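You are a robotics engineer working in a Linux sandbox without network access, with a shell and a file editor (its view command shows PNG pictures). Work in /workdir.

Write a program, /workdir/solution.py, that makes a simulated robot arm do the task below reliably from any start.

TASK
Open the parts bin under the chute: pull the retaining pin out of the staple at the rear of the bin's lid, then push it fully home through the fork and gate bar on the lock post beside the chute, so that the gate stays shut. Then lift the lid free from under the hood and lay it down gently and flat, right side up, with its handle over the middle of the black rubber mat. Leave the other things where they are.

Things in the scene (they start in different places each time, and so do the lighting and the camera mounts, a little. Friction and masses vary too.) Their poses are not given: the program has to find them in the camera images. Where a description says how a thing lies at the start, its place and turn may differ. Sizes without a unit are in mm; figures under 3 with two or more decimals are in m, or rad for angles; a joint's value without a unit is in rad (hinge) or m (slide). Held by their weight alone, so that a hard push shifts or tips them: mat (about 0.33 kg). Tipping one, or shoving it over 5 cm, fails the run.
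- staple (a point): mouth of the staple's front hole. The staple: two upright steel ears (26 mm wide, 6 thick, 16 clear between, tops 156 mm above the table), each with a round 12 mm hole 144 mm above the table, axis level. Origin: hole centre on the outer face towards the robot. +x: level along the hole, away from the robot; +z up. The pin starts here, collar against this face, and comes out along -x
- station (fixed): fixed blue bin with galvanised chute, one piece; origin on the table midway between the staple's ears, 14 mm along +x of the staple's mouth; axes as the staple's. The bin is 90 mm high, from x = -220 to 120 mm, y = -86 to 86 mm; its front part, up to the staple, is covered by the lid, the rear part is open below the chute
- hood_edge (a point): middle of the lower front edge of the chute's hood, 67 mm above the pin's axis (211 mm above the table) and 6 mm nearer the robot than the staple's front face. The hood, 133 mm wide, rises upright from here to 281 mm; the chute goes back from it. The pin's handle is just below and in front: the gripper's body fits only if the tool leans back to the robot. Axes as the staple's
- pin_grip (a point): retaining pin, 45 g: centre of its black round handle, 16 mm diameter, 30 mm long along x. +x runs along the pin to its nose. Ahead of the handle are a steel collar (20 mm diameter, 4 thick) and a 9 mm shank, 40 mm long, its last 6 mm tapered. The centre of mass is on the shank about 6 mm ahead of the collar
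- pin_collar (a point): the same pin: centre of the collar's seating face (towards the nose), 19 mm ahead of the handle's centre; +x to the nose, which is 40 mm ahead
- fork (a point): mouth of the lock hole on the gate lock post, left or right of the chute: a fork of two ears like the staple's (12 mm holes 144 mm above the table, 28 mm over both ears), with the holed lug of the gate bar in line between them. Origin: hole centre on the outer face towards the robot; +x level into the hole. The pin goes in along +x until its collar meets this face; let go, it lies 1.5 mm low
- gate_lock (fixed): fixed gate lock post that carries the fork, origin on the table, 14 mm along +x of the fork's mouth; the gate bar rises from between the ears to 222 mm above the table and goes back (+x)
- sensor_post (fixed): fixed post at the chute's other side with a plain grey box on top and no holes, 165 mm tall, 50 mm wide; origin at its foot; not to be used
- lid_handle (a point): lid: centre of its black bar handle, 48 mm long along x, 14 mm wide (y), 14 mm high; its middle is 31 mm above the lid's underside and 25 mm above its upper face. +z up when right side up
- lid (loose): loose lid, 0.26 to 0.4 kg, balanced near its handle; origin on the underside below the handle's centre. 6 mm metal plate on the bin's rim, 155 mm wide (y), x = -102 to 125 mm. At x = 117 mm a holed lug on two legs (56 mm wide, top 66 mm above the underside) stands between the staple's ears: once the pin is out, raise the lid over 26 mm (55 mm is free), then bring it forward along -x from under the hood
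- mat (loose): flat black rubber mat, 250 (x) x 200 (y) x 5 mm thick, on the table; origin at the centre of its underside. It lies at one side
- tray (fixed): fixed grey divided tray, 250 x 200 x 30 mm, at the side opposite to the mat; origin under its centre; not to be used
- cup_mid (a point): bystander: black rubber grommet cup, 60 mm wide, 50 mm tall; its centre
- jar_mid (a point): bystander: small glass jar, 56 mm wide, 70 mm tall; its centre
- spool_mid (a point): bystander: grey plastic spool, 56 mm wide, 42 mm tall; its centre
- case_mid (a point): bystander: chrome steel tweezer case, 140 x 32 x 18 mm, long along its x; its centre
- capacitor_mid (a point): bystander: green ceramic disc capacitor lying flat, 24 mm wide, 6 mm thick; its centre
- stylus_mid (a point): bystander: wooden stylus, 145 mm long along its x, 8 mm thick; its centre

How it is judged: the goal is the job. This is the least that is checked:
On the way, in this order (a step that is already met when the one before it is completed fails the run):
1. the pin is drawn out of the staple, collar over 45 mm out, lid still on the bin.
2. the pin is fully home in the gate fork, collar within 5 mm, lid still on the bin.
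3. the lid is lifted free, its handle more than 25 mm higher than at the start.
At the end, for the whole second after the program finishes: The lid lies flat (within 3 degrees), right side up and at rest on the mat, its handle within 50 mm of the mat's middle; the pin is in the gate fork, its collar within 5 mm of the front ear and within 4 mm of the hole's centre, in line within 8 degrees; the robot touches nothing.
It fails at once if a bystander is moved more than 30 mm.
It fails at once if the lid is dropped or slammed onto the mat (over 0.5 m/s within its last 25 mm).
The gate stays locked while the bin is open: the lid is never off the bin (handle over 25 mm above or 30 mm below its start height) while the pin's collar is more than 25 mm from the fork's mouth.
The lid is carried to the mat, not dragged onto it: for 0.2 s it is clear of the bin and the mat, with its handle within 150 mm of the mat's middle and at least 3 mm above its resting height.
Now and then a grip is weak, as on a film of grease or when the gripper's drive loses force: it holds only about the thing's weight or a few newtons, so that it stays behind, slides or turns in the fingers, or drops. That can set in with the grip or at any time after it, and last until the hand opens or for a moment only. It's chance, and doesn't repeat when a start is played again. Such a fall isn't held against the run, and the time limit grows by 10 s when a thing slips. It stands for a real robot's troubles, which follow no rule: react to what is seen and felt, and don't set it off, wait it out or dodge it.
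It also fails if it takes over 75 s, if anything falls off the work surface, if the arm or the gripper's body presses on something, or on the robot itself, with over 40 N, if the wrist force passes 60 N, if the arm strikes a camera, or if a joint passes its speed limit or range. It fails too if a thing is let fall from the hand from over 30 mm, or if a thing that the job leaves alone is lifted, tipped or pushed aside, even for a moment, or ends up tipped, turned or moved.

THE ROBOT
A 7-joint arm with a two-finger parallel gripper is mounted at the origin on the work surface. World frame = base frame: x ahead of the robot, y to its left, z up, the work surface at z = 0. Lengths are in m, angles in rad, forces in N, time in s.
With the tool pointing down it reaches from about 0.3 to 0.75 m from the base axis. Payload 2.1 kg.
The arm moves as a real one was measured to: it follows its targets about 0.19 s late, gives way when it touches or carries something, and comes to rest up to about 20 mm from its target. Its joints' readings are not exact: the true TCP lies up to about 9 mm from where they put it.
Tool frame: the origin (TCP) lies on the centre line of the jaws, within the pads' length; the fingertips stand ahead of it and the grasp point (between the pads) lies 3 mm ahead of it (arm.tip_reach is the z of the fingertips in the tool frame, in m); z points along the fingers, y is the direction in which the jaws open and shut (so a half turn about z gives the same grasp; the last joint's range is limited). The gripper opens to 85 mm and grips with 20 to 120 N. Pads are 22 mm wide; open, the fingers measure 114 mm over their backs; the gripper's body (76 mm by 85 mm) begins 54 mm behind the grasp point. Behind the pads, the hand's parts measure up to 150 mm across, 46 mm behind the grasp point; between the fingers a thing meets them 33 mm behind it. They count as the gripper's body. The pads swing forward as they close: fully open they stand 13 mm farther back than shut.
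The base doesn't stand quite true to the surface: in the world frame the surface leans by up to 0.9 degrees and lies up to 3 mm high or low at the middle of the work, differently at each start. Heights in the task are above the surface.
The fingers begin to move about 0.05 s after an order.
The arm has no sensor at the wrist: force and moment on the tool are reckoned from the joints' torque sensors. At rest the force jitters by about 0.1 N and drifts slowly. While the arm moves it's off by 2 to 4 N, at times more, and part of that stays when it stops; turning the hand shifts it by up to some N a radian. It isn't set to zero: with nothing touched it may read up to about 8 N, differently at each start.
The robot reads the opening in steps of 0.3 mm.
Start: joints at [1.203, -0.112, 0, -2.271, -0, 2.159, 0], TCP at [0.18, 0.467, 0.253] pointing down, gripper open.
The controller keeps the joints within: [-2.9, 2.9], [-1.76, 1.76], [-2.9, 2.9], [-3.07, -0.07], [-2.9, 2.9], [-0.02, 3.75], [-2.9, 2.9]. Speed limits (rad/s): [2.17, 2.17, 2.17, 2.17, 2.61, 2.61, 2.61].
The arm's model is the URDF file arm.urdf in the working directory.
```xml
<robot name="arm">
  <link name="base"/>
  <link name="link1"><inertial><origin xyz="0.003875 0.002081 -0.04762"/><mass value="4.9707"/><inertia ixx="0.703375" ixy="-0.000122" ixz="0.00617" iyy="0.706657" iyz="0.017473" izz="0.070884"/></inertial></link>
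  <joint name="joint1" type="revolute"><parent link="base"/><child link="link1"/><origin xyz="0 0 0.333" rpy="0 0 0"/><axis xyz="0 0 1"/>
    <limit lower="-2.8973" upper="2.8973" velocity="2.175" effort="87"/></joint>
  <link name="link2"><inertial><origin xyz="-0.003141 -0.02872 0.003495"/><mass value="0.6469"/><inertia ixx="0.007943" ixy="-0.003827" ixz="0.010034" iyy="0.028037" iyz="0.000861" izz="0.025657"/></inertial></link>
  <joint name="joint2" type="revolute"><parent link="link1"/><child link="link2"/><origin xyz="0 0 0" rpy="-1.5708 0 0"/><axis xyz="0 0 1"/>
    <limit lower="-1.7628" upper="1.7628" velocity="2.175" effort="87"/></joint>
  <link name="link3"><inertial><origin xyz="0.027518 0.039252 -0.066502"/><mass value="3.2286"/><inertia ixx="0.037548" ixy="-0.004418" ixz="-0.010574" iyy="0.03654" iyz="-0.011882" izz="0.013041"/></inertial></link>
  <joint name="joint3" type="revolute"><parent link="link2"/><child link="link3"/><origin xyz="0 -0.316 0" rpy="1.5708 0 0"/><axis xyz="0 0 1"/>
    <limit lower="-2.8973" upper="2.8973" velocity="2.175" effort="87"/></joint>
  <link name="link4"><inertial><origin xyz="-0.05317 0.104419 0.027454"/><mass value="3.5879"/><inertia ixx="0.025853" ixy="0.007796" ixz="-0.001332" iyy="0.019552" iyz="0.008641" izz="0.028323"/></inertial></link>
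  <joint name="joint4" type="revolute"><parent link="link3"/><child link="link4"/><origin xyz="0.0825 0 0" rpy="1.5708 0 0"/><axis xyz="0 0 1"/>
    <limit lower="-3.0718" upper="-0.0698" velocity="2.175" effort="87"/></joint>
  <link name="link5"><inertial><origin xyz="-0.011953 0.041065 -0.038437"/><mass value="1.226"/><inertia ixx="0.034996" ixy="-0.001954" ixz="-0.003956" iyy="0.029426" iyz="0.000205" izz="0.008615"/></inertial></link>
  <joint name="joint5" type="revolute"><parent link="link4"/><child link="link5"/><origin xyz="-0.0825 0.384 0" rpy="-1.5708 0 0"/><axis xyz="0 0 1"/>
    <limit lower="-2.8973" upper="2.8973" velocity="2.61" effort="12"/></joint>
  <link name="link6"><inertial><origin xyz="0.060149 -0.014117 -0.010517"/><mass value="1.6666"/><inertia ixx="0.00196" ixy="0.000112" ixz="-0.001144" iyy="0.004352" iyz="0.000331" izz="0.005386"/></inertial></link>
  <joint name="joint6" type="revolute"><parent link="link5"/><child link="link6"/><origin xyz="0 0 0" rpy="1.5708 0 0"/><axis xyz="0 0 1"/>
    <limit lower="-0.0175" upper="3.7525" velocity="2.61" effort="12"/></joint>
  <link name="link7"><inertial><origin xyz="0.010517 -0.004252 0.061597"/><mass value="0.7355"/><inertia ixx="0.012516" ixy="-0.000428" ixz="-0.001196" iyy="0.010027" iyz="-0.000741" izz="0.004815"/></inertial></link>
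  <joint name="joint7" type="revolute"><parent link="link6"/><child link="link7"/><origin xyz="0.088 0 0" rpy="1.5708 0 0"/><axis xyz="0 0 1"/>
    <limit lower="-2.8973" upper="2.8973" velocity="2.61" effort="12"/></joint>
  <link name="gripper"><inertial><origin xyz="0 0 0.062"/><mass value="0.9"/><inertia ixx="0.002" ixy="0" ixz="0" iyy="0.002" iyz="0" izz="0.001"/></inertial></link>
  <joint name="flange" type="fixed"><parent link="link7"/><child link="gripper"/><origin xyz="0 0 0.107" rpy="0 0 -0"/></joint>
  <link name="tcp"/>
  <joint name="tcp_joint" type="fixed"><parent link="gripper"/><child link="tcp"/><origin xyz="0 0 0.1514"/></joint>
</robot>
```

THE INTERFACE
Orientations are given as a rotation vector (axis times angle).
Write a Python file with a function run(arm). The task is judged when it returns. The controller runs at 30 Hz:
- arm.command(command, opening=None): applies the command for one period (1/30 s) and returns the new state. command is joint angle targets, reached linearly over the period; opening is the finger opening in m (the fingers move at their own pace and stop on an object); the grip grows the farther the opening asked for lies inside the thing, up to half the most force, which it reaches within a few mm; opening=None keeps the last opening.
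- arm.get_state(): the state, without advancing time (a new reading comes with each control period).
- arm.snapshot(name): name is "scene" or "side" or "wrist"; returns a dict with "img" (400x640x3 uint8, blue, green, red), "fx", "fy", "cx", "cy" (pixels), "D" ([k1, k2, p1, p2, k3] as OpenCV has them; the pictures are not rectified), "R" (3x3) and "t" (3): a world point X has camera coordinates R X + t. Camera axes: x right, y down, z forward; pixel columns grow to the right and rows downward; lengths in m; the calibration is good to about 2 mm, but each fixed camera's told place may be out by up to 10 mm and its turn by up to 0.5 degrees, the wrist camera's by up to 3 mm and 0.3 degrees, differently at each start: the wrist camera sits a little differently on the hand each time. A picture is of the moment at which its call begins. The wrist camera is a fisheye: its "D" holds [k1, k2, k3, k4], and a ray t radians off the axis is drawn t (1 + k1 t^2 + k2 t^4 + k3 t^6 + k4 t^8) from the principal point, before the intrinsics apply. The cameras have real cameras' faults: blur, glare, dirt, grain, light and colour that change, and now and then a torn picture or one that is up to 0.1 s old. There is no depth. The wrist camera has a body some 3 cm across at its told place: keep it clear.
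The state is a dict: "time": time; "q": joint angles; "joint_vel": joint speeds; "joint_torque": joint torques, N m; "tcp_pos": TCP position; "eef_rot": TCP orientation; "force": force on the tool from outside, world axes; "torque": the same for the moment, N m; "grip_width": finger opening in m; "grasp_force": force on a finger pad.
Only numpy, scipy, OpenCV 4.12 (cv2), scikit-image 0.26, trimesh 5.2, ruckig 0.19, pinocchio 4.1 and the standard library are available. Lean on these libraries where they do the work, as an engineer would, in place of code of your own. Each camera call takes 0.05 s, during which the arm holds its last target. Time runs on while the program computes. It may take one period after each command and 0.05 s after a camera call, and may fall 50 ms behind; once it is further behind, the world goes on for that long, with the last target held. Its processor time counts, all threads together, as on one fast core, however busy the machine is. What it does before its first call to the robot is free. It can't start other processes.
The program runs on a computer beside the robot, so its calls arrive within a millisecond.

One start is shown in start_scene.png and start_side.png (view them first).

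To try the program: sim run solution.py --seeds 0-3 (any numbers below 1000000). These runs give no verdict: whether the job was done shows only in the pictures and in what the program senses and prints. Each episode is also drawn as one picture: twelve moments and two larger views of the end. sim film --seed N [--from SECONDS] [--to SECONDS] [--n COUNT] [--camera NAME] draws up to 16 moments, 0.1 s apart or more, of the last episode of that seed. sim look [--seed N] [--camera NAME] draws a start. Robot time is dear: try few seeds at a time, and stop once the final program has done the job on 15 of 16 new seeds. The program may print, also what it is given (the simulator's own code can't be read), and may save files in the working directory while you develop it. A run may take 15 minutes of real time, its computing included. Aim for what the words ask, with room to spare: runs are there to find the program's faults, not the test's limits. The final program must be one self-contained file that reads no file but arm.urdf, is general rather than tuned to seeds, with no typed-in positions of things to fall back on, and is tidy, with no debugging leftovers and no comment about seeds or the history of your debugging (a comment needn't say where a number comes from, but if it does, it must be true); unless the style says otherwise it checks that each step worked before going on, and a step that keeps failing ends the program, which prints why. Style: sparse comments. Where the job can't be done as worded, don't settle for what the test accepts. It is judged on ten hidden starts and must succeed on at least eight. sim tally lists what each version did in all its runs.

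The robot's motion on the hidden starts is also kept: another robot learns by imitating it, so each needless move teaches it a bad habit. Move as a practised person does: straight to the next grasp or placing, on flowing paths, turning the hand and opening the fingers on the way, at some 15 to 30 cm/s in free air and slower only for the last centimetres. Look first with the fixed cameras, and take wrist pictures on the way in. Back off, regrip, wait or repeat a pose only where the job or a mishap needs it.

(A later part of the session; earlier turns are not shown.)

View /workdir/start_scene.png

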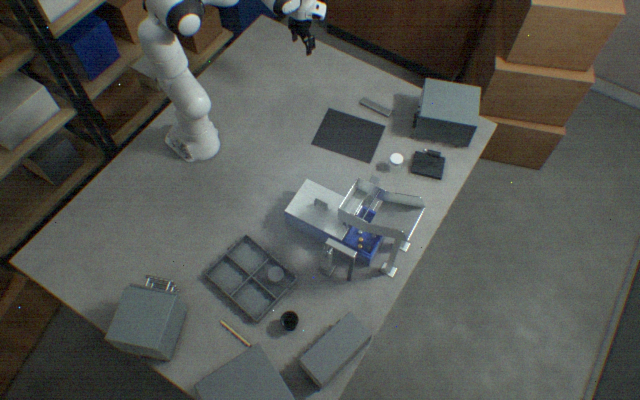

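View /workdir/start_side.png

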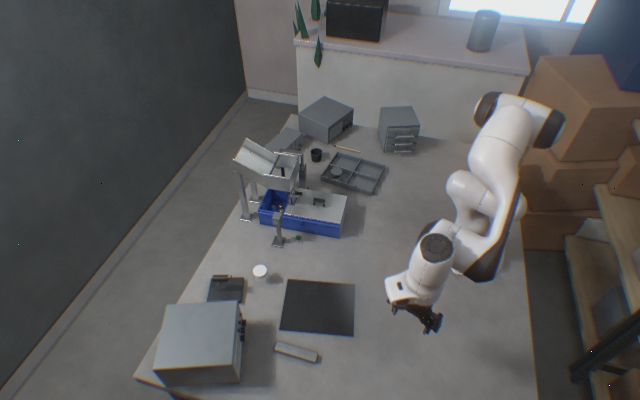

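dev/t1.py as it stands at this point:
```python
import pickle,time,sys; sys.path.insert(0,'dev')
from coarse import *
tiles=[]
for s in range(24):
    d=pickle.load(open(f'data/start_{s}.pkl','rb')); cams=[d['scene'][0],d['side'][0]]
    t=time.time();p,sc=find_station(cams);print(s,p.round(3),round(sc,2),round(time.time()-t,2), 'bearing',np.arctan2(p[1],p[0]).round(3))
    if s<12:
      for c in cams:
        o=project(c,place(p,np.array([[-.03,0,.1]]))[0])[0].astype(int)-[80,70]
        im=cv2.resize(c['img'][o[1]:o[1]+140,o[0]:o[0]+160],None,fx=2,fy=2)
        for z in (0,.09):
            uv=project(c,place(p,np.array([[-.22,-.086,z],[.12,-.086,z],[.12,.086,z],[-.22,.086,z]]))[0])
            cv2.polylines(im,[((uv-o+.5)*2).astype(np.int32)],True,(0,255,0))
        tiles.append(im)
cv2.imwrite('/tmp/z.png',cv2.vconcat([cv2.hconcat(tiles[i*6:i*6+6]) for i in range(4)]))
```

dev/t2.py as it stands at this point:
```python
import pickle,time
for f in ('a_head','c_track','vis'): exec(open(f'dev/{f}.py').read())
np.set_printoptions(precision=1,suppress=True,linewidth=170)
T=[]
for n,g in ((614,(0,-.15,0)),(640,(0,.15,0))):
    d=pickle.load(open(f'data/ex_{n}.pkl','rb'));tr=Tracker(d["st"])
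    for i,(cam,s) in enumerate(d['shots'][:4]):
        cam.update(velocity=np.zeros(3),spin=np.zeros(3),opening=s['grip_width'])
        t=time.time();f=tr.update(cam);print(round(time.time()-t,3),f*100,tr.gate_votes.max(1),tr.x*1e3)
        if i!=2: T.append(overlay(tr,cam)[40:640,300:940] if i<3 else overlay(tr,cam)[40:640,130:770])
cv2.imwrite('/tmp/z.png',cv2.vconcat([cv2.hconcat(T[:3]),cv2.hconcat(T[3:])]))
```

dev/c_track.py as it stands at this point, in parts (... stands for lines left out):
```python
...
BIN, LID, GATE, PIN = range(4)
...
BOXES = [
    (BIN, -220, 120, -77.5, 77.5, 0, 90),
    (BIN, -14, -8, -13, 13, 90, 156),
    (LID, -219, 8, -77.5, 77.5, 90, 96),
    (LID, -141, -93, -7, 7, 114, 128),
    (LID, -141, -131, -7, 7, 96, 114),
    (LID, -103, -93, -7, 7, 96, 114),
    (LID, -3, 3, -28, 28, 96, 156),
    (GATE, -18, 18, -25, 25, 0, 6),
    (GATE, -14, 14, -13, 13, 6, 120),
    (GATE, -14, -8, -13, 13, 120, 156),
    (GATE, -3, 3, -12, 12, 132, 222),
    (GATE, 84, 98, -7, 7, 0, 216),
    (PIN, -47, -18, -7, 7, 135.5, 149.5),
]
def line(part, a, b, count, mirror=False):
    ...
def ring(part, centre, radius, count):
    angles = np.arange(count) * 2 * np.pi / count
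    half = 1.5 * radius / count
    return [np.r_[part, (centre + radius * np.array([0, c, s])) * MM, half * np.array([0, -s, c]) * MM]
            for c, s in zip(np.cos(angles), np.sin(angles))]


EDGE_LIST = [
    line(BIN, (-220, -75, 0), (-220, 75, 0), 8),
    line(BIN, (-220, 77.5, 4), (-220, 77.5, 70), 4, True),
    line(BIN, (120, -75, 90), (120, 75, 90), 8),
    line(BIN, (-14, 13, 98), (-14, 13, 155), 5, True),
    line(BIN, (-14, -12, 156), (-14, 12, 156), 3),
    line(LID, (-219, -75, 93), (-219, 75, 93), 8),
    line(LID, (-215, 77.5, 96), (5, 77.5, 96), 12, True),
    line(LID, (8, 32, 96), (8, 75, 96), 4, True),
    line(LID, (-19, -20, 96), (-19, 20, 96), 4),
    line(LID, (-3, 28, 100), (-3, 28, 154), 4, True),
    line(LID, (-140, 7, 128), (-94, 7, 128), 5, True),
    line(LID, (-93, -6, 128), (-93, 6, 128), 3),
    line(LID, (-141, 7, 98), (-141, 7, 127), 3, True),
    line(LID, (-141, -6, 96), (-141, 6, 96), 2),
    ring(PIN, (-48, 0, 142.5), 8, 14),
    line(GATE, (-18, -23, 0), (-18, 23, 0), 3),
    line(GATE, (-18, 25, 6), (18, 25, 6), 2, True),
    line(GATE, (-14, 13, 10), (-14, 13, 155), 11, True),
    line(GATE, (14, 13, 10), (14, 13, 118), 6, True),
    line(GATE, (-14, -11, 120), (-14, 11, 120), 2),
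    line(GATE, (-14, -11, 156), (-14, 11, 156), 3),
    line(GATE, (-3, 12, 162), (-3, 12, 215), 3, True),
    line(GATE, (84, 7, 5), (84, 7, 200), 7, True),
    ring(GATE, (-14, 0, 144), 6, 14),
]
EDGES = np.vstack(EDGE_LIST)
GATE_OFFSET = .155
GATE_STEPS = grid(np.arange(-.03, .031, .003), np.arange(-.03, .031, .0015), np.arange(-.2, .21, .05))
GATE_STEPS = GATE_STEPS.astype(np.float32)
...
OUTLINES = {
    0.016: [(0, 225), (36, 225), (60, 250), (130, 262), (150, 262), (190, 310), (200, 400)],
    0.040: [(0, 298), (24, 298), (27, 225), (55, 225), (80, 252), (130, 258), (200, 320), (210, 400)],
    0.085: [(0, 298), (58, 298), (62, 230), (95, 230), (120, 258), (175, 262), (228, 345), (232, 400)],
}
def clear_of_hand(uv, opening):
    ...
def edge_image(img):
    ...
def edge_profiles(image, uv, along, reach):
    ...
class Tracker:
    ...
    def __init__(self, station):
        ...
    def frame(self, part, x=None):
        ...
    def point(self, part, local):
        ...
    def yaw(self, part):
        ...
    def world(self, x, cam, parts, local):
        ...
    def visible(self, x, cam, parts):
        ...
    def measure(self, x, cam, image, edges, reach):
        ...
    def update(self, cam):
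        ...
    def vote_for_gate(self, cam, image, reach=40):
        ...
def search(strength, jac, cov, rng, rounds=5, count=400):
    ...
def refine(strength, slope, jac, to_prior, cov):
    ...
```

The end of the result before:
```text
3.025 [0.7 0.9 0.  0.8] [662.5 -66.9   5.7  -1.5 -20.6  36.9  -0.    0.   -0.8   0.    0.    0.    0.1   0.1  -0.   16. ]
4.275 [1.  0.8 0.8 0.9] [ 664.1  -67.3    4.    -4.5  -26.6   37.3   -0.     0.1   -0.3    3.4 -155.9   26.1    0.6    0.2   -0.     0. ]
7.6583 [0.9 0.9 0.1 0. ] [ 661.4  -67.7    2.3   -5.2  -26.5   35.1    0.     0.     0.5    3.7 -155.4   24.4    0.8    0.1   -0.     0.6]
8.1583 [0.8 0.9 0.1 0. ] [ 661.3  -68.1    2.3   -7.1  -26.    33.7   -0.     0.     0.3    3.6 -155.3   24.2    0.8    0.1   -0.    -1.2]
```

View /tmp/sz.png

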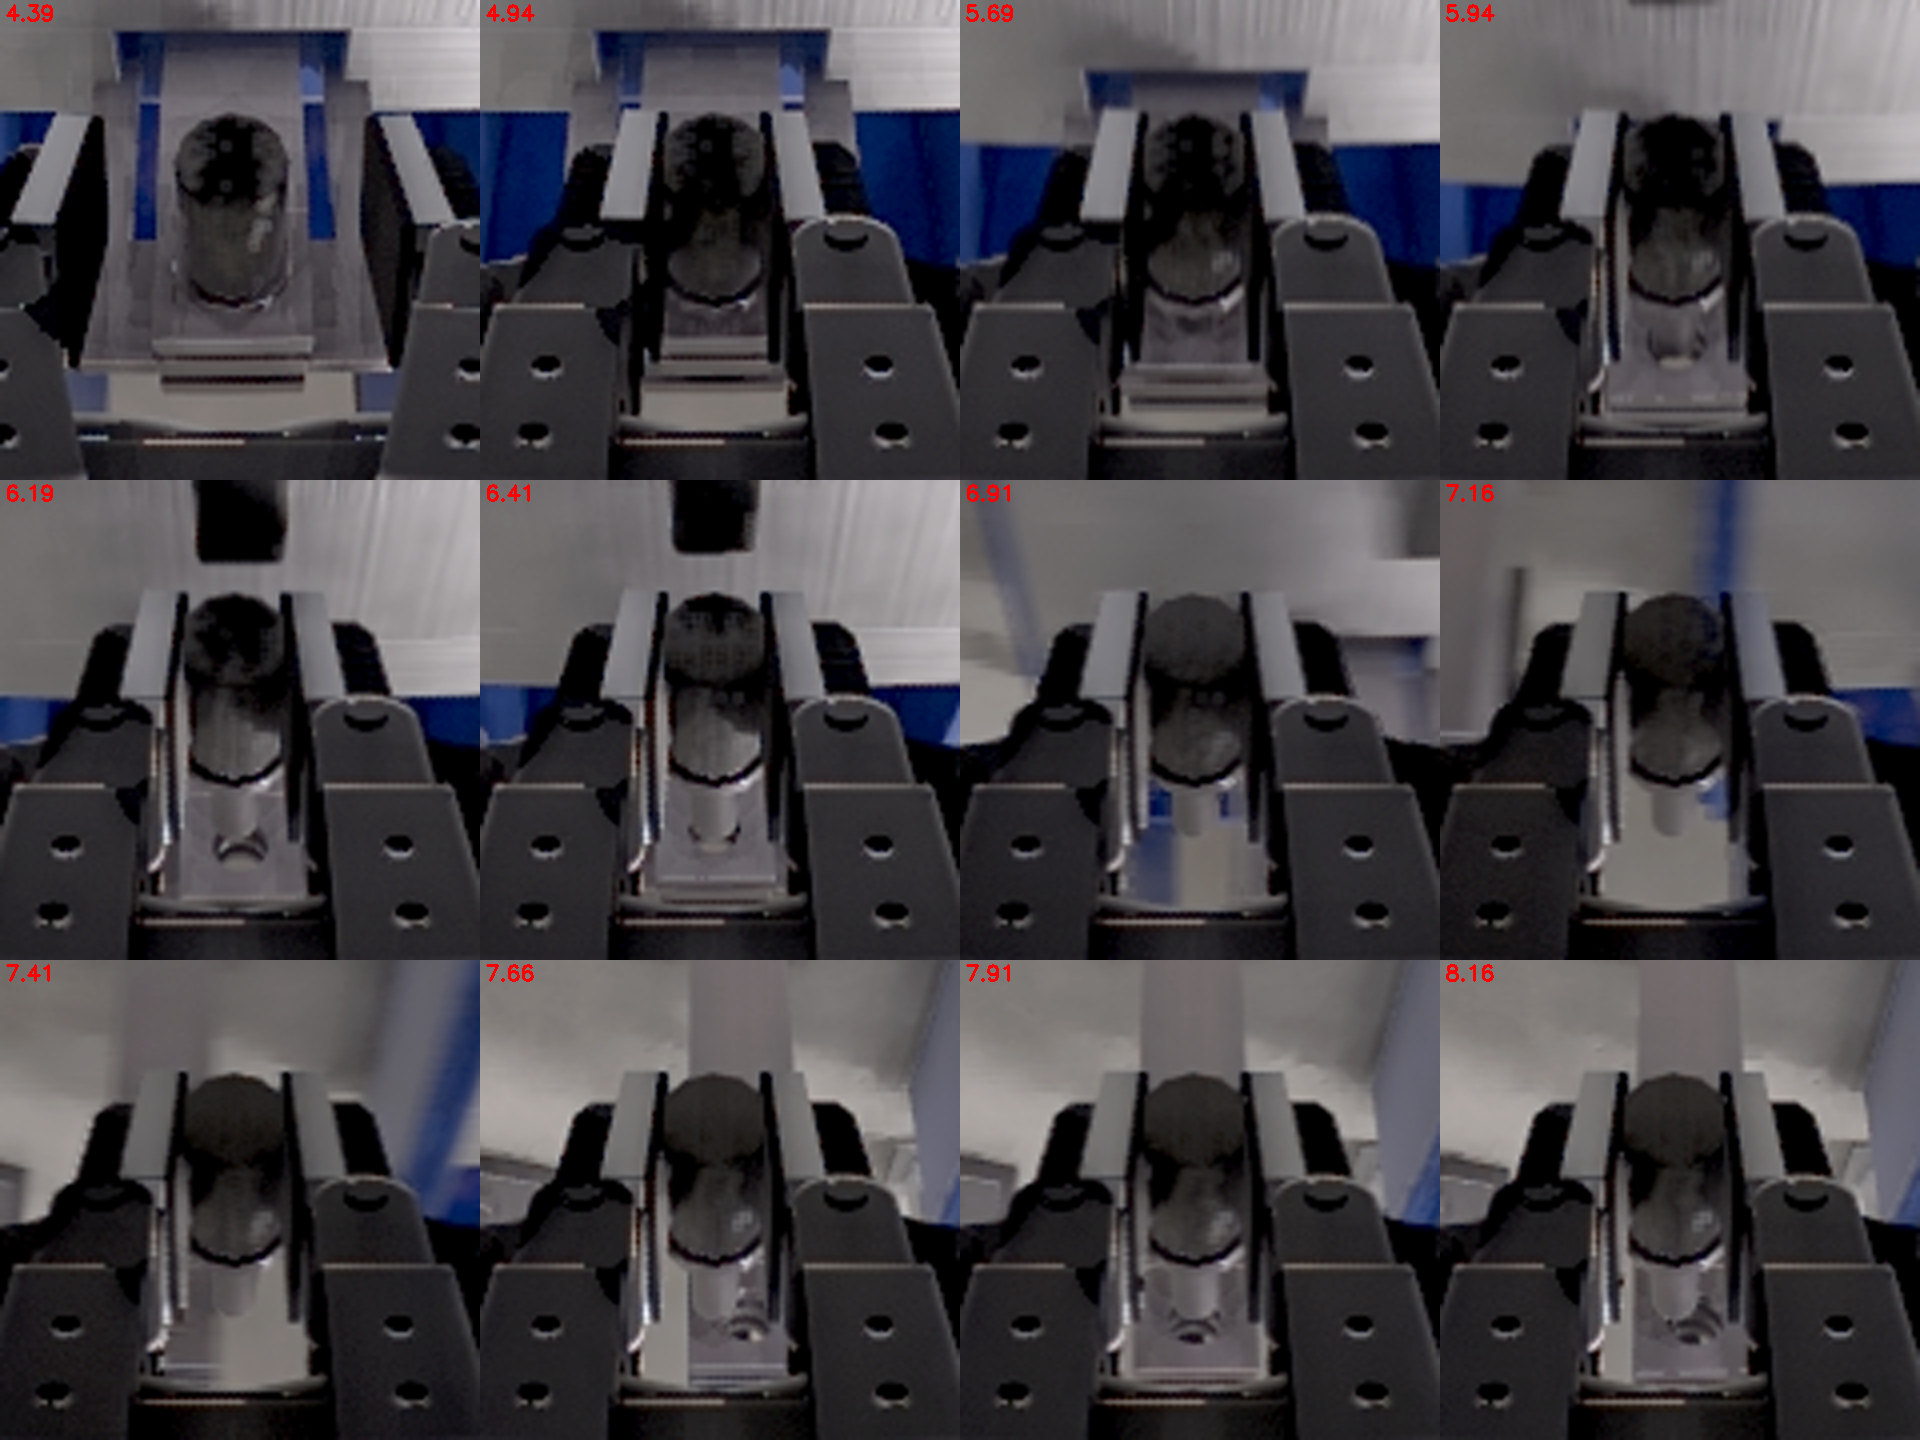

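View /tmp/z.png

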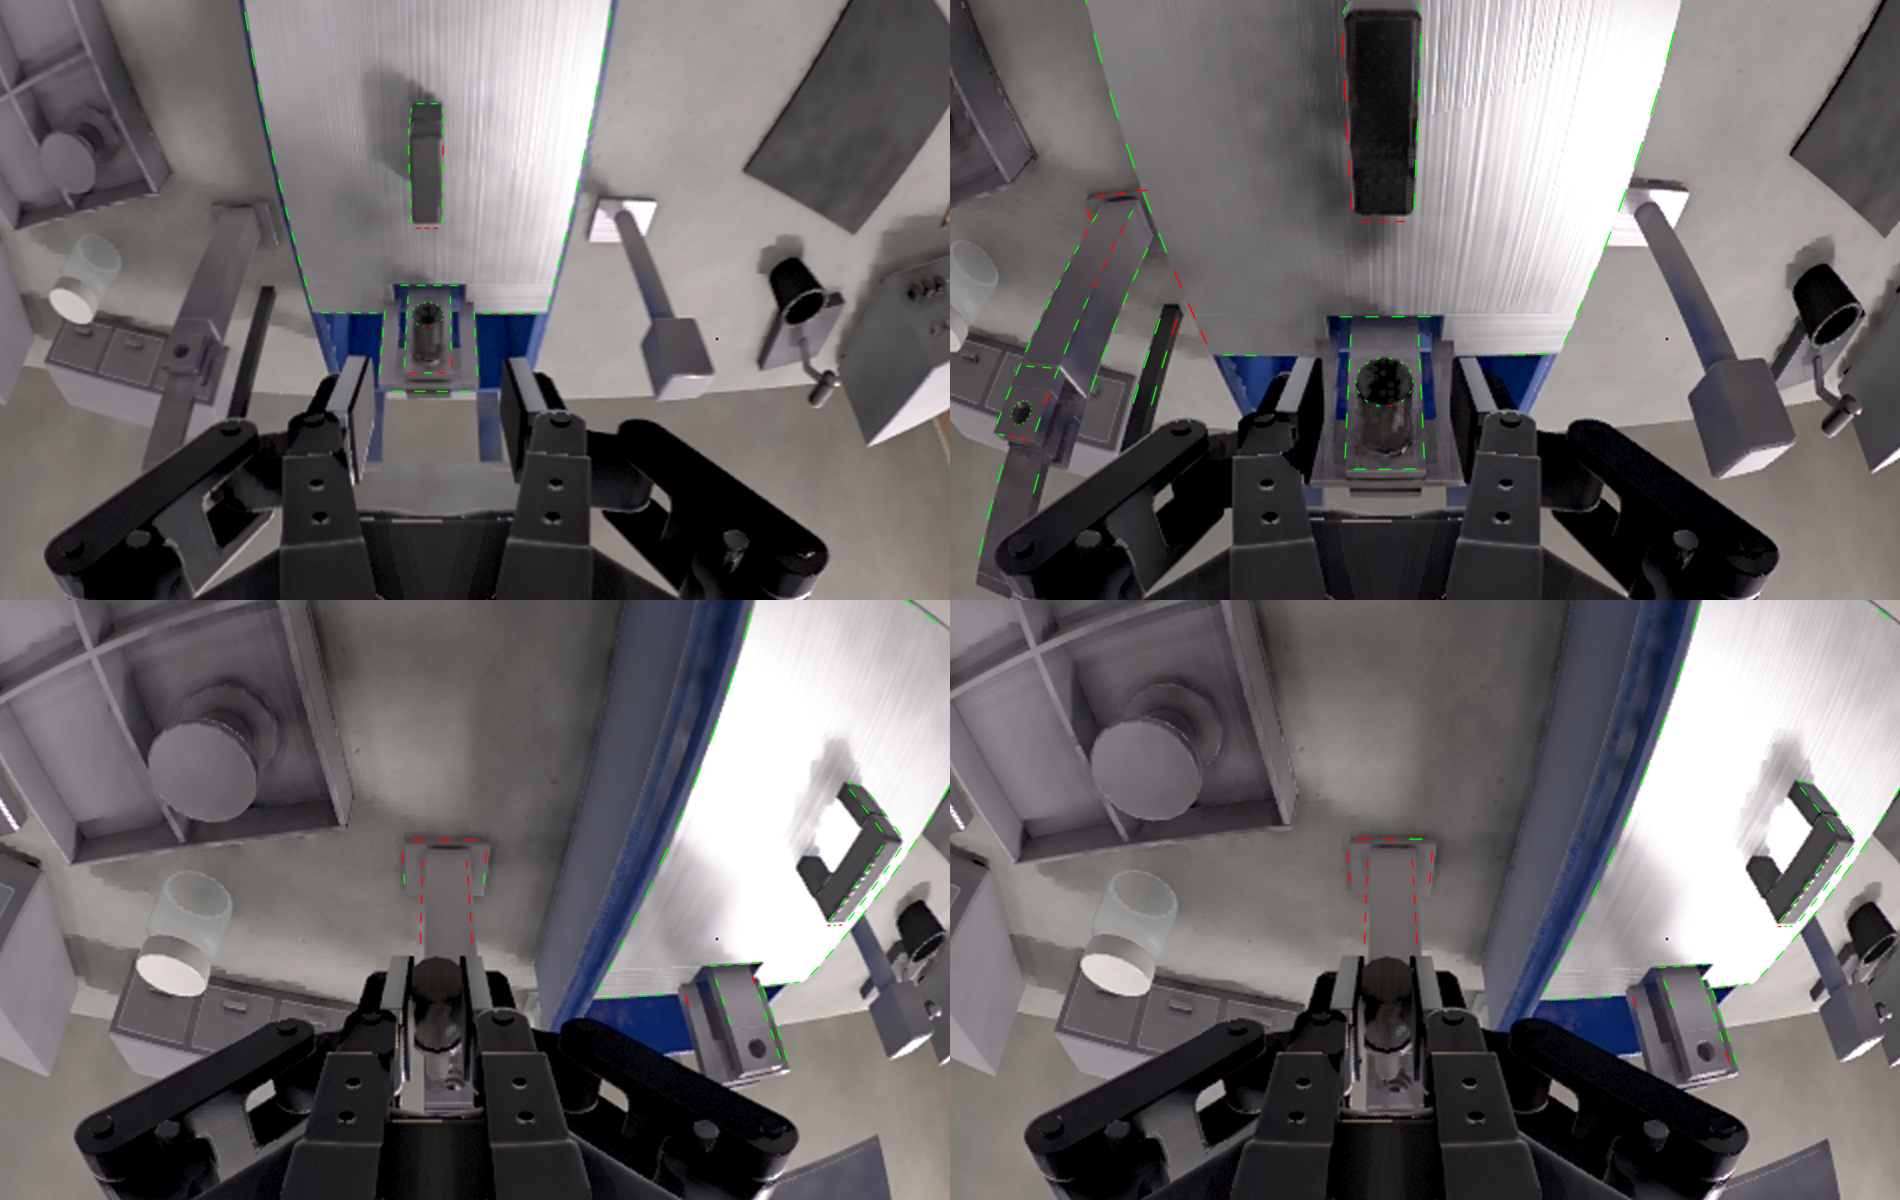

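```bash
cd /workdir; cat > dev/b_fixed.py <<'E'
# ---------------------------------------------------------------- fixed cameras

def best_pose(score, xs, ys, yaws):
    """Grid search over (x, y, yaw), then ever finer grids about the best."""
    poses = grid(xs, ys, yaws)
    for step in (.012, .006, .003, .0015):
        poses = poses[score(poses).argmax()] + grid(*[np.arange(-2, 3)] * 3) * [step, step, 5 * step]
    scores = score(poses)
    return poses[scores.argmax()], scores.max()


def blueness(img):
    f = cv2.GaussianBlur(img, (0, 0), .8).astype(np.float32)
    grey = np.median(f[::4, ::4].reshape(-1, 3), 0)
    blue, red = f[..., 0] * grey.mean() / grey[0], f[..., 2] * grey.mean() / grey[2]
    return np.clip(((blue - red) / (blue + red + 12) - .08) / .2, 0, 1)


def find_station(cams):
    """The pose at which the bin's near wall is blue, and what surrounds it is not."""
    views = []
    for cam in cams:
        side = np.sign(eye(cam)[1])
        xs, wall = np.linspace(-.212, .112, 14), [side * .0775]
        inside = grid(xs, wall, [.01, .045, .078])
        ends = [-.236] if side < 0 else [.136]
        outside = np.vstack([grid(xs, wall, [-.014]), grid(xs[:9], [side * .06], [.096]),
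                             grid([-.24], np.linspace(-.06, .06, 5), [.096 * (side < 0)]),
                             grid(ends, wall, np.linspace(.01, .08, 6))])
        views.append((cam, blueness(cam["img"]), inside, outside))

    def score(poses):
        return sum(sample(blue, project(cam, place(poses, inside))).mean(1)
                   - sample(blue, project(cam, place(poses, outside))).mean(1)
                   for cam, blue, inside, outside in views)

    pose, fit = best_pose(score, np.arange(.4, .85, .025), np.arange(-.25, .26, .025), np.arange(-.6, .61, .12))
    return pose if fit > .5 else None


def outline(half_x, half_y, count, z=0.):
    along = np.linspace(-.85, .85, count)
    return np.vstack([grid(along * half_x, [-half_y, half_y], [z]), grid([-half_x, half_x], along * half_y, [z])])


def find_mat(cams, cell=.005):
    """The 250 x 200 mm patch of the table that is evenly darker than what surrounds it."""
    xs, ys = np.arange(0, .95, cell), np.arange(-.8, .8, cell)
    table = grid(xs, ys, [.005]).reshape(len(xs), len(ys), 3)
    plans = [np.log(sample(cv2.cvtColor(c["img"], cv2.COLOR_BGR2GRAY), project(c, table)) + np.float32(8))
             for c in cams]
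    plan = cv2.GaussianBlur(np.dstack(plans), (0, 0), .8)
    inner, outer = outline(.113, .088, 4), outline(.137, .112, 4)
    middle = grid([-.06, 0, .06], [-.045, 0, .045], [0])

    def score(poses):
        uv = (place(poses, np.vstack([inner, outer, middle]))[..., 1::-1] - [ys[0], xs[0]]) / cell
        inside, outside, core = np.split(sample(plan, uv), [len(inner), 2 * len(inner)], 1)
        rim = np.clip(outside - inside, -.2, .5).mean(1)
        return (rim + np.clip(outside.mean(1, keepdims=True) - core, -.2, .5).mean(1)).sum(1)

    sides = np.arange(.18, .62, .025)
    pose, fit = best_pose(score, np.arange(.2, .76, .025), np.r_[-sides, sides], np.arange(-1.5, 1.6, .25))
    pose[2] = (pose[2] + np.pi / 2) % np.pi - np.pi / 2
    return pose if fit > .9 else None


E
cat > dev/t1.py <<'E'
import pickle,time,sys
exec(open('dev/a_head.py').read());exec(open('dev/b_fixed.py').read())
_b=best_pose
def best_pose(*a):
    r=_b(*a);print('%.2f'%r[1],end=' ');return r
tiles=[];W=[]
for s in range(24):
    d=pickle.load(open(f'data/start_{s}.pkl','rb')); cams=[d['scene'][0],d['side'][0]]
    t=time.time();p=find_station(cams);m=find_mat(cams);print(s,p.round(3),m.round(3),round(time.time()-t,2),'rel',(euler(0,0,-p[2])[:2,:2]@(m-p)[:2]).round(3),(m-p)[2].round(2))
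    c=cams[0];im=c['img'].copy()
    cv2.polylines(im,[project(c,place(m,np.array([[-.125,-.1,0],[.125,-.1,0],[.125,.1,0],[-.125,.1,0]]))[0]).round().astype(np.int32)],True,(0,255,0))
    tiles.append(im[80:350,150:470]);W.append(d['wrist'][0]['img'])
cv2.imwrite('/tmp/z.png',cv2.vconcat([cv2.hconcat(tiles[i*6:i*6+6]) for i in range(4)]))
for w in W:
    g=cv2.cvtColor(w,cv2.COLOR_BGR2GRAY).astype(np.float32);o=[]
    r=cv2.cvtColor(W[1],cv2.COLOR_BGR2GRAY).astype(np.float32)
    for x0 in (205,375):
        M=cv2.matchTemplate(g[215:290,x0-12:x0+72],r[227:278,x0:x0+60],cv2.TM_CCOEFF_NORMED);o+=list(np.array(cv2.minMaxLoc(M)[3])-12)
    print(np.array(o),end=' ')
E
OMP_NUM_THREADS=1 python dev/t1.py
```

View /tmp/z.png

```text
1.29 2.00 0 [ 0.621 -0.021 -0.188] [ 0.326 -0.374 -0.387] 0.2 rel [-0.223 -0.402] -0.2
1.81 2.00 1 [ 0.639 -0.013  0.172] [0.438 0.377 0.16 ] 0.12 rel [-0.131  0.419] -0.01
1.61 2.00 2 [ 0.649 -0.044 -0.157] [ 0.394 -0.302 -0.12 ] 0.13 rel [-0.211 -0.295] 0.04
1.52 2.00 3 [ 0.656 -0.068  0.038] [ 0.489  0.306 -0.25 ] 0.13 rel [-0.152  0.38 ] -0.29
1.65 1.99 4 [ 0.649 -0.009 -0.165] [ 0.512  0.331 -0.015] 0.13 rel [-0.191  0.313] 0.15
1.26 1.94 5 [ 0.68   0.006 -0.015] [ 0.472 -0.308  0.075] 0.13 rel [-0.203 -0.317] 0.09
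1.39 2.00 6 [ 0.637  0.031 -0.038] [ 0.38  -0.368  0.045] 0.13 rel [-0.241 -0.409] 0.08
1.80 2.00 7 [ 0.625  0.084 -0.105] [ 0.431 -0.314 -0.175] 0.13 rel [-0.151 -0.416] -0.07
1.42 1.92 8 [0.603 0.047 0.112] [ 0.391 -0.339  0.258] 0.12 rel [-0.254 -0.36 ] 0.15
1.19 1.80 9 [0.637 0.031 0.18 ] [ 0.4    0.314 -0.145] 0.12 rel [-0.182  0.321] -0.32
1.18 2.00 10 [ 0.583 -0.003 -0.135] [ 0.386 -0.349 -0.22 ] 0.13 rel [-0.148 -0.369] -0.08
1.14 1.98 11 [ 0.624 -0.024 -0.105] [0.425 0.296 0.175] 0.13 rel [-0.231  0.297] 0.28
1.45 1.91 12 [ 0.684  0.054 -0.12 ] [0.376 0.378 0.272] 0.12 rel [-0.344  0.285] 0.39
1.56 2.00 13 [ 0.669 -0.025 -0.09 ] [ 0.392  0.399 -0.083] 0.13 rel [-0.313  0.397] 0.01
1.48 2.00 14 [ 0.655 -0.003  0.15 ] [ 0.5   -0.378 -0.022] 0.13 rel [-0.209 -0.348] -0.17
1.67 1.97 15 [ 0.649  0.064 -0.195] [ 0.509  0.352 -0.123] 0.12 rel [-0.193  0.255] 0.07
1.23 1.99 16 [ 0.646  0.025 -0.06 ] [0.425 0.305 0.113] 0.13 rel [-0.237  0.266] 0.17
1.42 2.00 17 [ 0.634 -0.069 -0.052] [ 0.408 -0.368 -0.175] 0.13 rel [-0.209 -0.311] -0.12
1.67 1.97 18 [ 0.628  0.085 -0.172] [ 0.528 -0.291 -0.12 ] 0.12 rel [-0.034 -0.389] 0.05
1.12 1.80 19 [ 0.574 -0.    -0.172] [ 0.375  0.361 -0.083] 0.09 rel [-0.258  0.322] 0.09
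1.74 2.00 20 [ 0.671 -0.062  0.008] [ 0.405 -0.355 -0.045] 0.09 rel [-0.267 -0.291] -0.05
1.20 1.99 21 [ 0.646  0.067 -0.165] [0.448 0.378 0.052] 0.08 rel [-0.245  0.274] 0.22
1.86 2.00 22 [ 0.663 -0.028  0.052] [ 0.33  -0.393 -0.198] 0.08 rel [-0.351 -0.348] -0.25
1.67 2.00 23 [ 0.627  0.031 -0.158] [ 0.425 -0.361 -0.19 ] 0.08 rel [-0.138 -0.419] -0.03
[5 1 5 0] [0 0 0 0] [4 1 3 1] [ 3 -2  4 -2] [ 4 -4  2 -5] [ 4 -6  4 -7] [ 4  0  6 -1] [ 2 -1  2 -2] [1 0 2 0] [ 5 -2  6 -2] [ 1  0 -1 -1] [5 1 4 2] [ 2 -2  4 -3] [ 5  0  6 -2] [ 4  1  4 -1] [-2 -2  0 -2] [2 2 3 2] [ 1 -4  4 -4] [3 2 4 2] [ 1 -1  1  0] [ 3 -2  4 -2] [ 3 -3  4 -4] [ 4  0  3 -2] [3 1 5 1]
```

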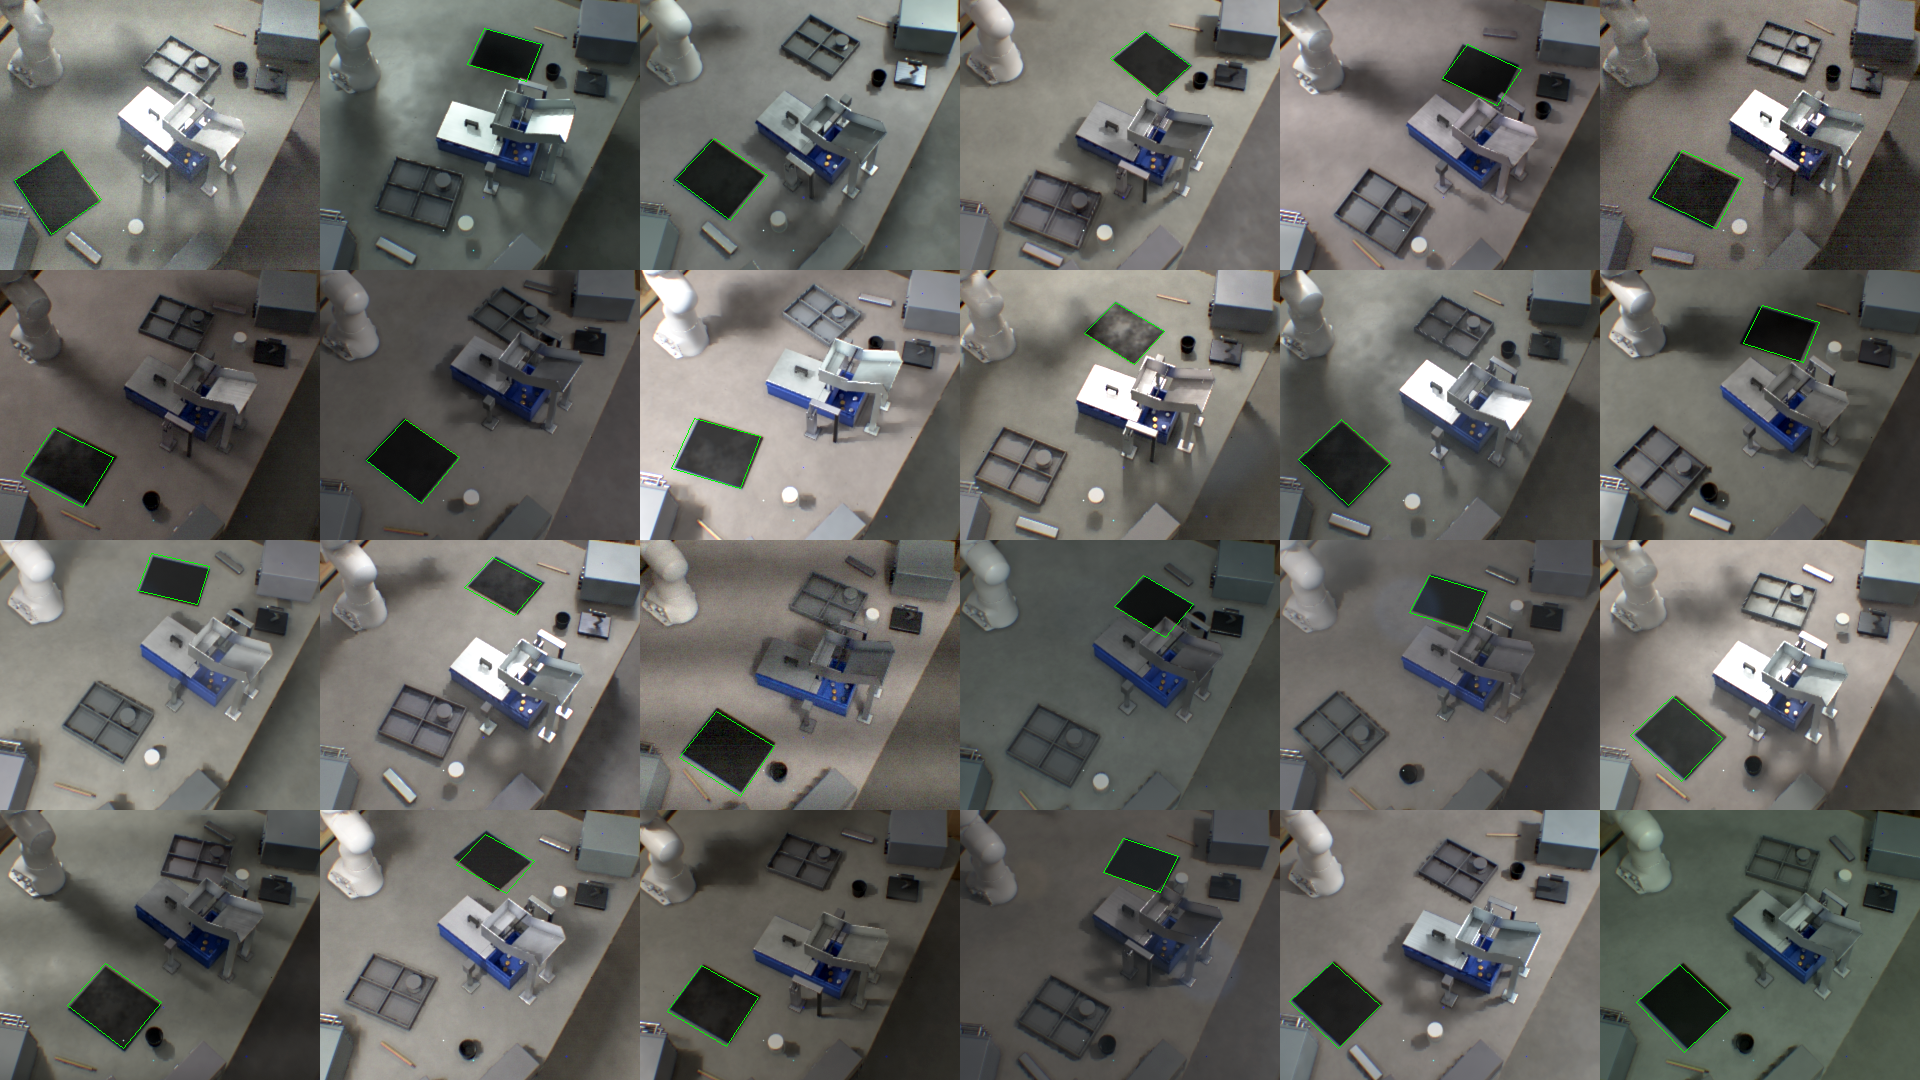

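```bash
cd /workdir; python - <<'E'
s=open('dev/b_fixed.py').read()
a=s.index('def best_pose');b=s.index('def blueness')
s=s[:a]+'''def best_pose(score, poses, steps=(.012, .006, .003, .0015), keep=20):
    """Ever finer grids about the best few of the (x, y, yaw) poses."""
    for step in steps:
        best = poses[np.argsort(-score(poses))[:keep]]
        poses = (best[:, None] + grid(*[(-1, 0, 1)] * 3) * [step, step, 5 * step]).reshape(-1, 3)
    scores = score(poses)
    return poses[scores.argmax()], scores.max()


'''+s[b:]
s=s.replace("score, np.arange(.4, .85, .025), np.arange(-.25, .26, .025), np.arange(-.6, .61, .12))","score, grid(np.arange(.45, .82, .02), np.arange(-.2, .21, .014), np.arange(-.5, .51, .08)))")
s=s.replace("score, np.arange(.2, .76, .025), np.r_[-sides, sides], np.arange(-1.5, 1.6, .25))","score, grid(np.arange(.2, .76, .025), np.r_[-sides, sides], np.arange(-1.5, 1.6, .25)))")
s=s.replace("rim = np.clip(outside - inside, -.2, .5).mean(1)","rim = np.tanh(outside - inside).mean(1)").replace("np.clip(outside.mean(1, keepdims=True) - core, -.2, .5)","np.tanh(outside.mean(1, keepdims=True) - core)").replace("outline(.113, .088, 4), outline(.137, .112, 4)","outline(.115, .09, 4), outline(.135, .11, 4)")
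open('dev/b_fixed.py','w').write(s)
E
sed -i '/^for w in W/,$d' dev/t1.py; OMP_NUM_THREADS=1 python dev/t1.py
cat > dev/bundle.py <<'E'
import pickle,time,sys,glob
for f in ('a_head','b_fixed','c_track'): exec(open(f'dev/{f}.py').read())
from scipy.optimize import least_squares
np.set_printoptions(precision=1,suppress=True,linewidth=200)
G=np.concatenate([[i]*len(l) for i,l in enumerate(EDGE_LIST)]);names=[l.strip() for l in open('dev/c_track.py').read().split('EDGE_LIST = [')[1].split('\n]')[0].strip().split('\n')]
rows={i:[] for i in set(G)}
for f in sys.argv[1:]:
    S=pickle.load(open(f'data/run_{f}.pkl','rb'))['shots'];tr=Tracker(find_station(S[:2]))
    for c in S[2:]:
        if c['name']!='wrist' or c['state']['time']>TMAX if 'TMAX' in dir() else c['name']!='wrist': continue
        if c['opening']<.03: tr.parts.discard(PIN)
        fr=tr.update(c)
        if np.linalg.norm(c['velocity'])>.16 or fr[LID]<.7 or not hasattr(tr,'dbg'): continue
        x,e,found,miss=tr.dbg;p=e[:,0].astype(int);P=lambda l:project(c,tr.world(x,c,p,l));uv=P(e[:,1:4])
        st,sl,n=edge_profiles(edge_image(c['img']),uv,P(e[:,1:4]+e[:,4:])-uv,4)
        k=np.argmax((st*(sl>=cv2.dilate(sl,np.ones((1,3)))))[:,1:-1]*np.exp(-.5*(np.arange(-3,4)/3.)**2),1)+1;r=np.arange(len(k))
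        a,b,cc=sl[r,k-1],sl[r,k],sl[r,k+1];off=k-4+np.clip(.5*(a-cc)/np.minimum(a-2*b+cc,-1e-6),-.5,.5)
        J=np.array([((P(e[:,1:4]+d*1e-3)-uv)*n).sum(1) for d in np.eye(3)]).T;J[:,1]*=np.sign(e[:,2]+1e-9)
        for i in r:
            g=G[np.argmin(np.abs(EDGES-e[i]).sum(1))];rows[g].append(np.r_[J[i],off[i],st[i,k[i]]])
    print(f,tr.x*1e3)
for g,R in rows.items():
    R=np.array(R).reshape(-1,5);n=len(R);R=R[R[:,4]>.35]
    if len(R)<5: continue
    s=least_squares(lambda d:np.r_[R[:,:3]@d-R[:,3],.6*d],np.zeros(3),loss='soft_l1',f_scale=.5)
    print('%-62s'%names[g],n,len(R),'shift',s.x,'mad %.2f -> %.2f'%(np.median(abs(R[:,3])),np.median(abs(s.fun[:-3]))))
E
python dev/bundle.py 2 3
```

```text
1.29 2.49 0 [ 0.621 -0.021 -0.192] [ 0.331 -0.376 -0.387] 0.8 rel [-0.217 -0.403] -0.2
1.81 3.20 1 [ 0.638 -0.012  0.178] [0.447 0.377 0.167] 0.27 rel [-0.119  0.417] -0.01
1.61 2.76 2 [ 0.648 -0.044 -0.165] [ 0.394 -0.303 -0.113] 0.26 rel [-0.207 -0.297] 0.05
1.52 2.93 3 [ 0.657 -0.067  0.038] [ 0.498  0.31  -0.242] 0.14 rel [-0.144  0.384] -0.28
1.66 2.97 4 [ 0.65  -0.01  -0.167] [0.512 0.333 0.083] 0.14 rel [-0.193  0.315] 0.25
1.26 2.54 5 [ 0.679  0.006 -0.017] [ 0.466 -0.314  0.105] 0.13 rel [-0.207 -0.323] 0.12
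1.39 2.98 6 [ 0.636  0.03  -0.04 ] [ 0.391 -0.358  0.03 ] 0.15 rel [-0.229 -0.397] 0.07
1.81 2.89 7 [ 0.625  0.084 -0.11 ] [ 0.434 -0.31  -0.167] 0.13 rel [-0.147 -0.413] -0.06
1.42 2.27 8 [0.604 0.047 0.113] [ 0.401 -0.334  0.242] 0.14 rel [-0.244 -0.356] 0.13
1.19 1.96 9 [0.637 0.031 0.183] [ 0.4    0.316 -0.145] 0.14 rel [-0.181  0.324] -0.33
1.53 2.26 10 [ 0.667 -0.013 -0.127] [ 0.389 -0.352 -0.228] 0.14 rel [-0.232 -0.371] -0.1
1.15 2.41 11 [ 0.632 -0.024 -0.21 ] [0.419 0.289 0.16 ] 0.18 rel [-0.273  0.262] 0.37
1.45 2.41 12 [ 0.684  0.055 -0.115] [0.378 0.386 0.242] 0.13 rel [-0.341  0.294] 0.36
1.56 2.68 13 [ 0.669 -0.024 -0.092] [ 0.397  0.408 -0.083] 0.14 rel [-0.31   0.406] 0.01
1.48 2.83 14 [ 0.655 -0.004  0.145] [ 0.501 -0.373 -0.022] 0.18 rel [-0.205 -0.343] -0.17
1.67 2.70 15 [ 0.649  0.065 -0.192] [ 0.51   0.35  -0.145] 0.18 rel [-0.19   0.254] 0.05
1.23 2.40 16 [ 0.645  0.026 -0.062] [0.434 0.305 0.137] 0.17 rel [-0.228  0.266] 0.2
1.42 2.69 17 [ 0.635 -0.069 -0.05 ] [ 0.415 -0.361 -0.175] 0.16 rel [-0.205 -0.302] -0.13
1.69 2.25 18 [ 0.632  0.085 -0.172] [ 0.531 -0.296 -0.113] 0.17 rel [-0.034 -0.392] 0.06
1.14 2.12 19 [ 0.602 -0.005 -0.172] [ 0.356  0.367 -0.25 ] 0.17 rel [-0.307  0.325] -0.08
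1.74 2.91 20 [ 0.672 -0.062  0.01 ] [ 0.414 -0.346 -0.045] 0.16 rel [-0.261 -0.281] -0.06
1.20 2.53 21 [ 0.647  0.068 -0.162] [0.45  0.374 0.   ] 0.17 rel [-0.244  0.271] 0.16
1.86 2.99 22 [ 0.663 -0.027  0.058] [ 0.338 -0.386 -0.19 ] 0.18 rel [-0.345 -0.34 ] -0.25
1.67 3.09 23 [ 0.626  0.032 -0.15 ] [ 0.433 -0.354 -0.175] 0.19 rel [-0.133 -0.41 ] -0.03
2 [ 646.8  -60.4    3.7    8.7   -9.7 -157.4   -0.1    0.1   -1.2    2.1 -155.3   52.5    0.9   -0.1    0.    23.3]
3 [ 661.3  -68.1    2.2   -6.9  -25.9   33.6   -0.     0.     0.5    3.5 -155.2   24.1    0.8    0.1   -0.    -1.2]
line(BIN, (-220, -75, 0), (-220, 75, 0), 8),                   7 5 shift [-0.  0. -0.] mad 0.16 -> 0.12
line(BIN, (-220, 77.5, 4), (-220, 77.5, 70), 4, True),         29 21 shift [-0.  -0.9  0. ] mad 0.13 -> 0.17
line(BIN, (120, -75, 90), (120, 75, 90), 8),                   5 5 shift [ 0.3 -0.   0.4] mad 1.30 -> 1.00
line(BIN, (-14, 13, 98), (-14, 13, 155), 5, True),             174 158 shift [-0.5  0.3 -0. ] mad 0.35 -> 0.16
line(BIN, (-14, -12, 156), (-14, 12, 156), 3),                 43 30 shift [ 0.7 -0.  -0.3] mad 0.71 -> 0.76
line(LID, (-219, -75, 93), (-219, 75, 93), 8),                 68 68 shift [-0.1 -0.3  0.3] mad 0.16 -> 0.20
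line(LID, (-215, 77.5, 96), (5, 77.5, 96), 12, True),          677 630 shift [-0.2 -0.   0.1] mad 0.14 -> 0.15
line(LID, (8, 32, 96), (8, 75, 96), 4, True),                  159 158 shift [0.1 0.  0.1] mad 0.16 -> 0.13
line(LID, (-19, -20, 96), (-19, 20, 96), 4),                   88 88 shift [-0.9  0.   0.2] mad 0.53 -> 0.12
line(LID, (-3, 28, 100), (-3, 28, 154), 4, True),              48 43 shift [ 1.1  0.9 -0. ] mad 0.68 -> 0.20
line(LID, (-140, 7, 128), (-94, 7, 128), 5, True),             308 299 shift [-0.  -0.3 -0.3] mad 0.71 -> 0.56
line(LID, (-93, -6, 128), (-93, 6, 128), 3),                   90 76 shift [-3.7  0.   1.8] mad 2.47 -> 0.46
line(LID, (-141, 7, 98), (-141, 7, 127), 3, True),             186 167 shift [-0.3 -0.2 -0. ] mad 0.62 -> 0.54
line(LID, (-141, -6, 96), (-141, 6, 96), 2),                   62 46 shift [-2.   0.   3.1] mad 1.31 -> 0.41
ring(PIN, (-48, 0, 142.5), 8, 14),                             196 182 shift [ 1.4 -0.  -0.9] mad 0.41 -> 0.33
line(GATE, (-18, -23, 0), (-18, 23, 0), 3),                    84 47 shift [-0.4 -0.  -0.7] mad 0.98 -> 0.47
line(GATE, (-18, 25, 6), (18, 25, 6), 2, True),                57 22 shift [0.  0.7 0.7] mad 0.99 -> 0.81
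line(GATE, (-14, 13, 10), (-14, 13, 155), 11, True),           541 245 shift [0.4 0.4 0. ] mad 0.24 -> 0.22
line(GATE, (14, 13, 10), (14, 13, 118), 6, True),              139 113 shift [-1.3  0.2  0. ] mad 0.67 -> 0.38
line(GATE, (-14, -11, 120), (-14, 11, 120), 2),                46 41 shift [-0.3  0.  -0.7] mad 0.94 -> 0.37
line(GATE, (-14, -11, 156), (-14, 11, 156), 3),                49 36 shift [1.4 0.  1.2] mad 2.00 -> 1.01
line(GATE, (-3, 12, 162), (-3, 12, 215), 3, True),             54 50 shift [ 2.   1.7 -0. ] mad 0.48 -> 0.40
line(GATE, (84, 7, 5), (84, 7, 200), 7, True),                 132 132 shift [-1.1  1.9 -0. ] mad 1.21 -> 0.85
ring(GATE, (-14, 0, 144), 6, 14),                              238 232 shift [ 0.6 -0.8  0.2] mad 0.49 -> 0.33
```

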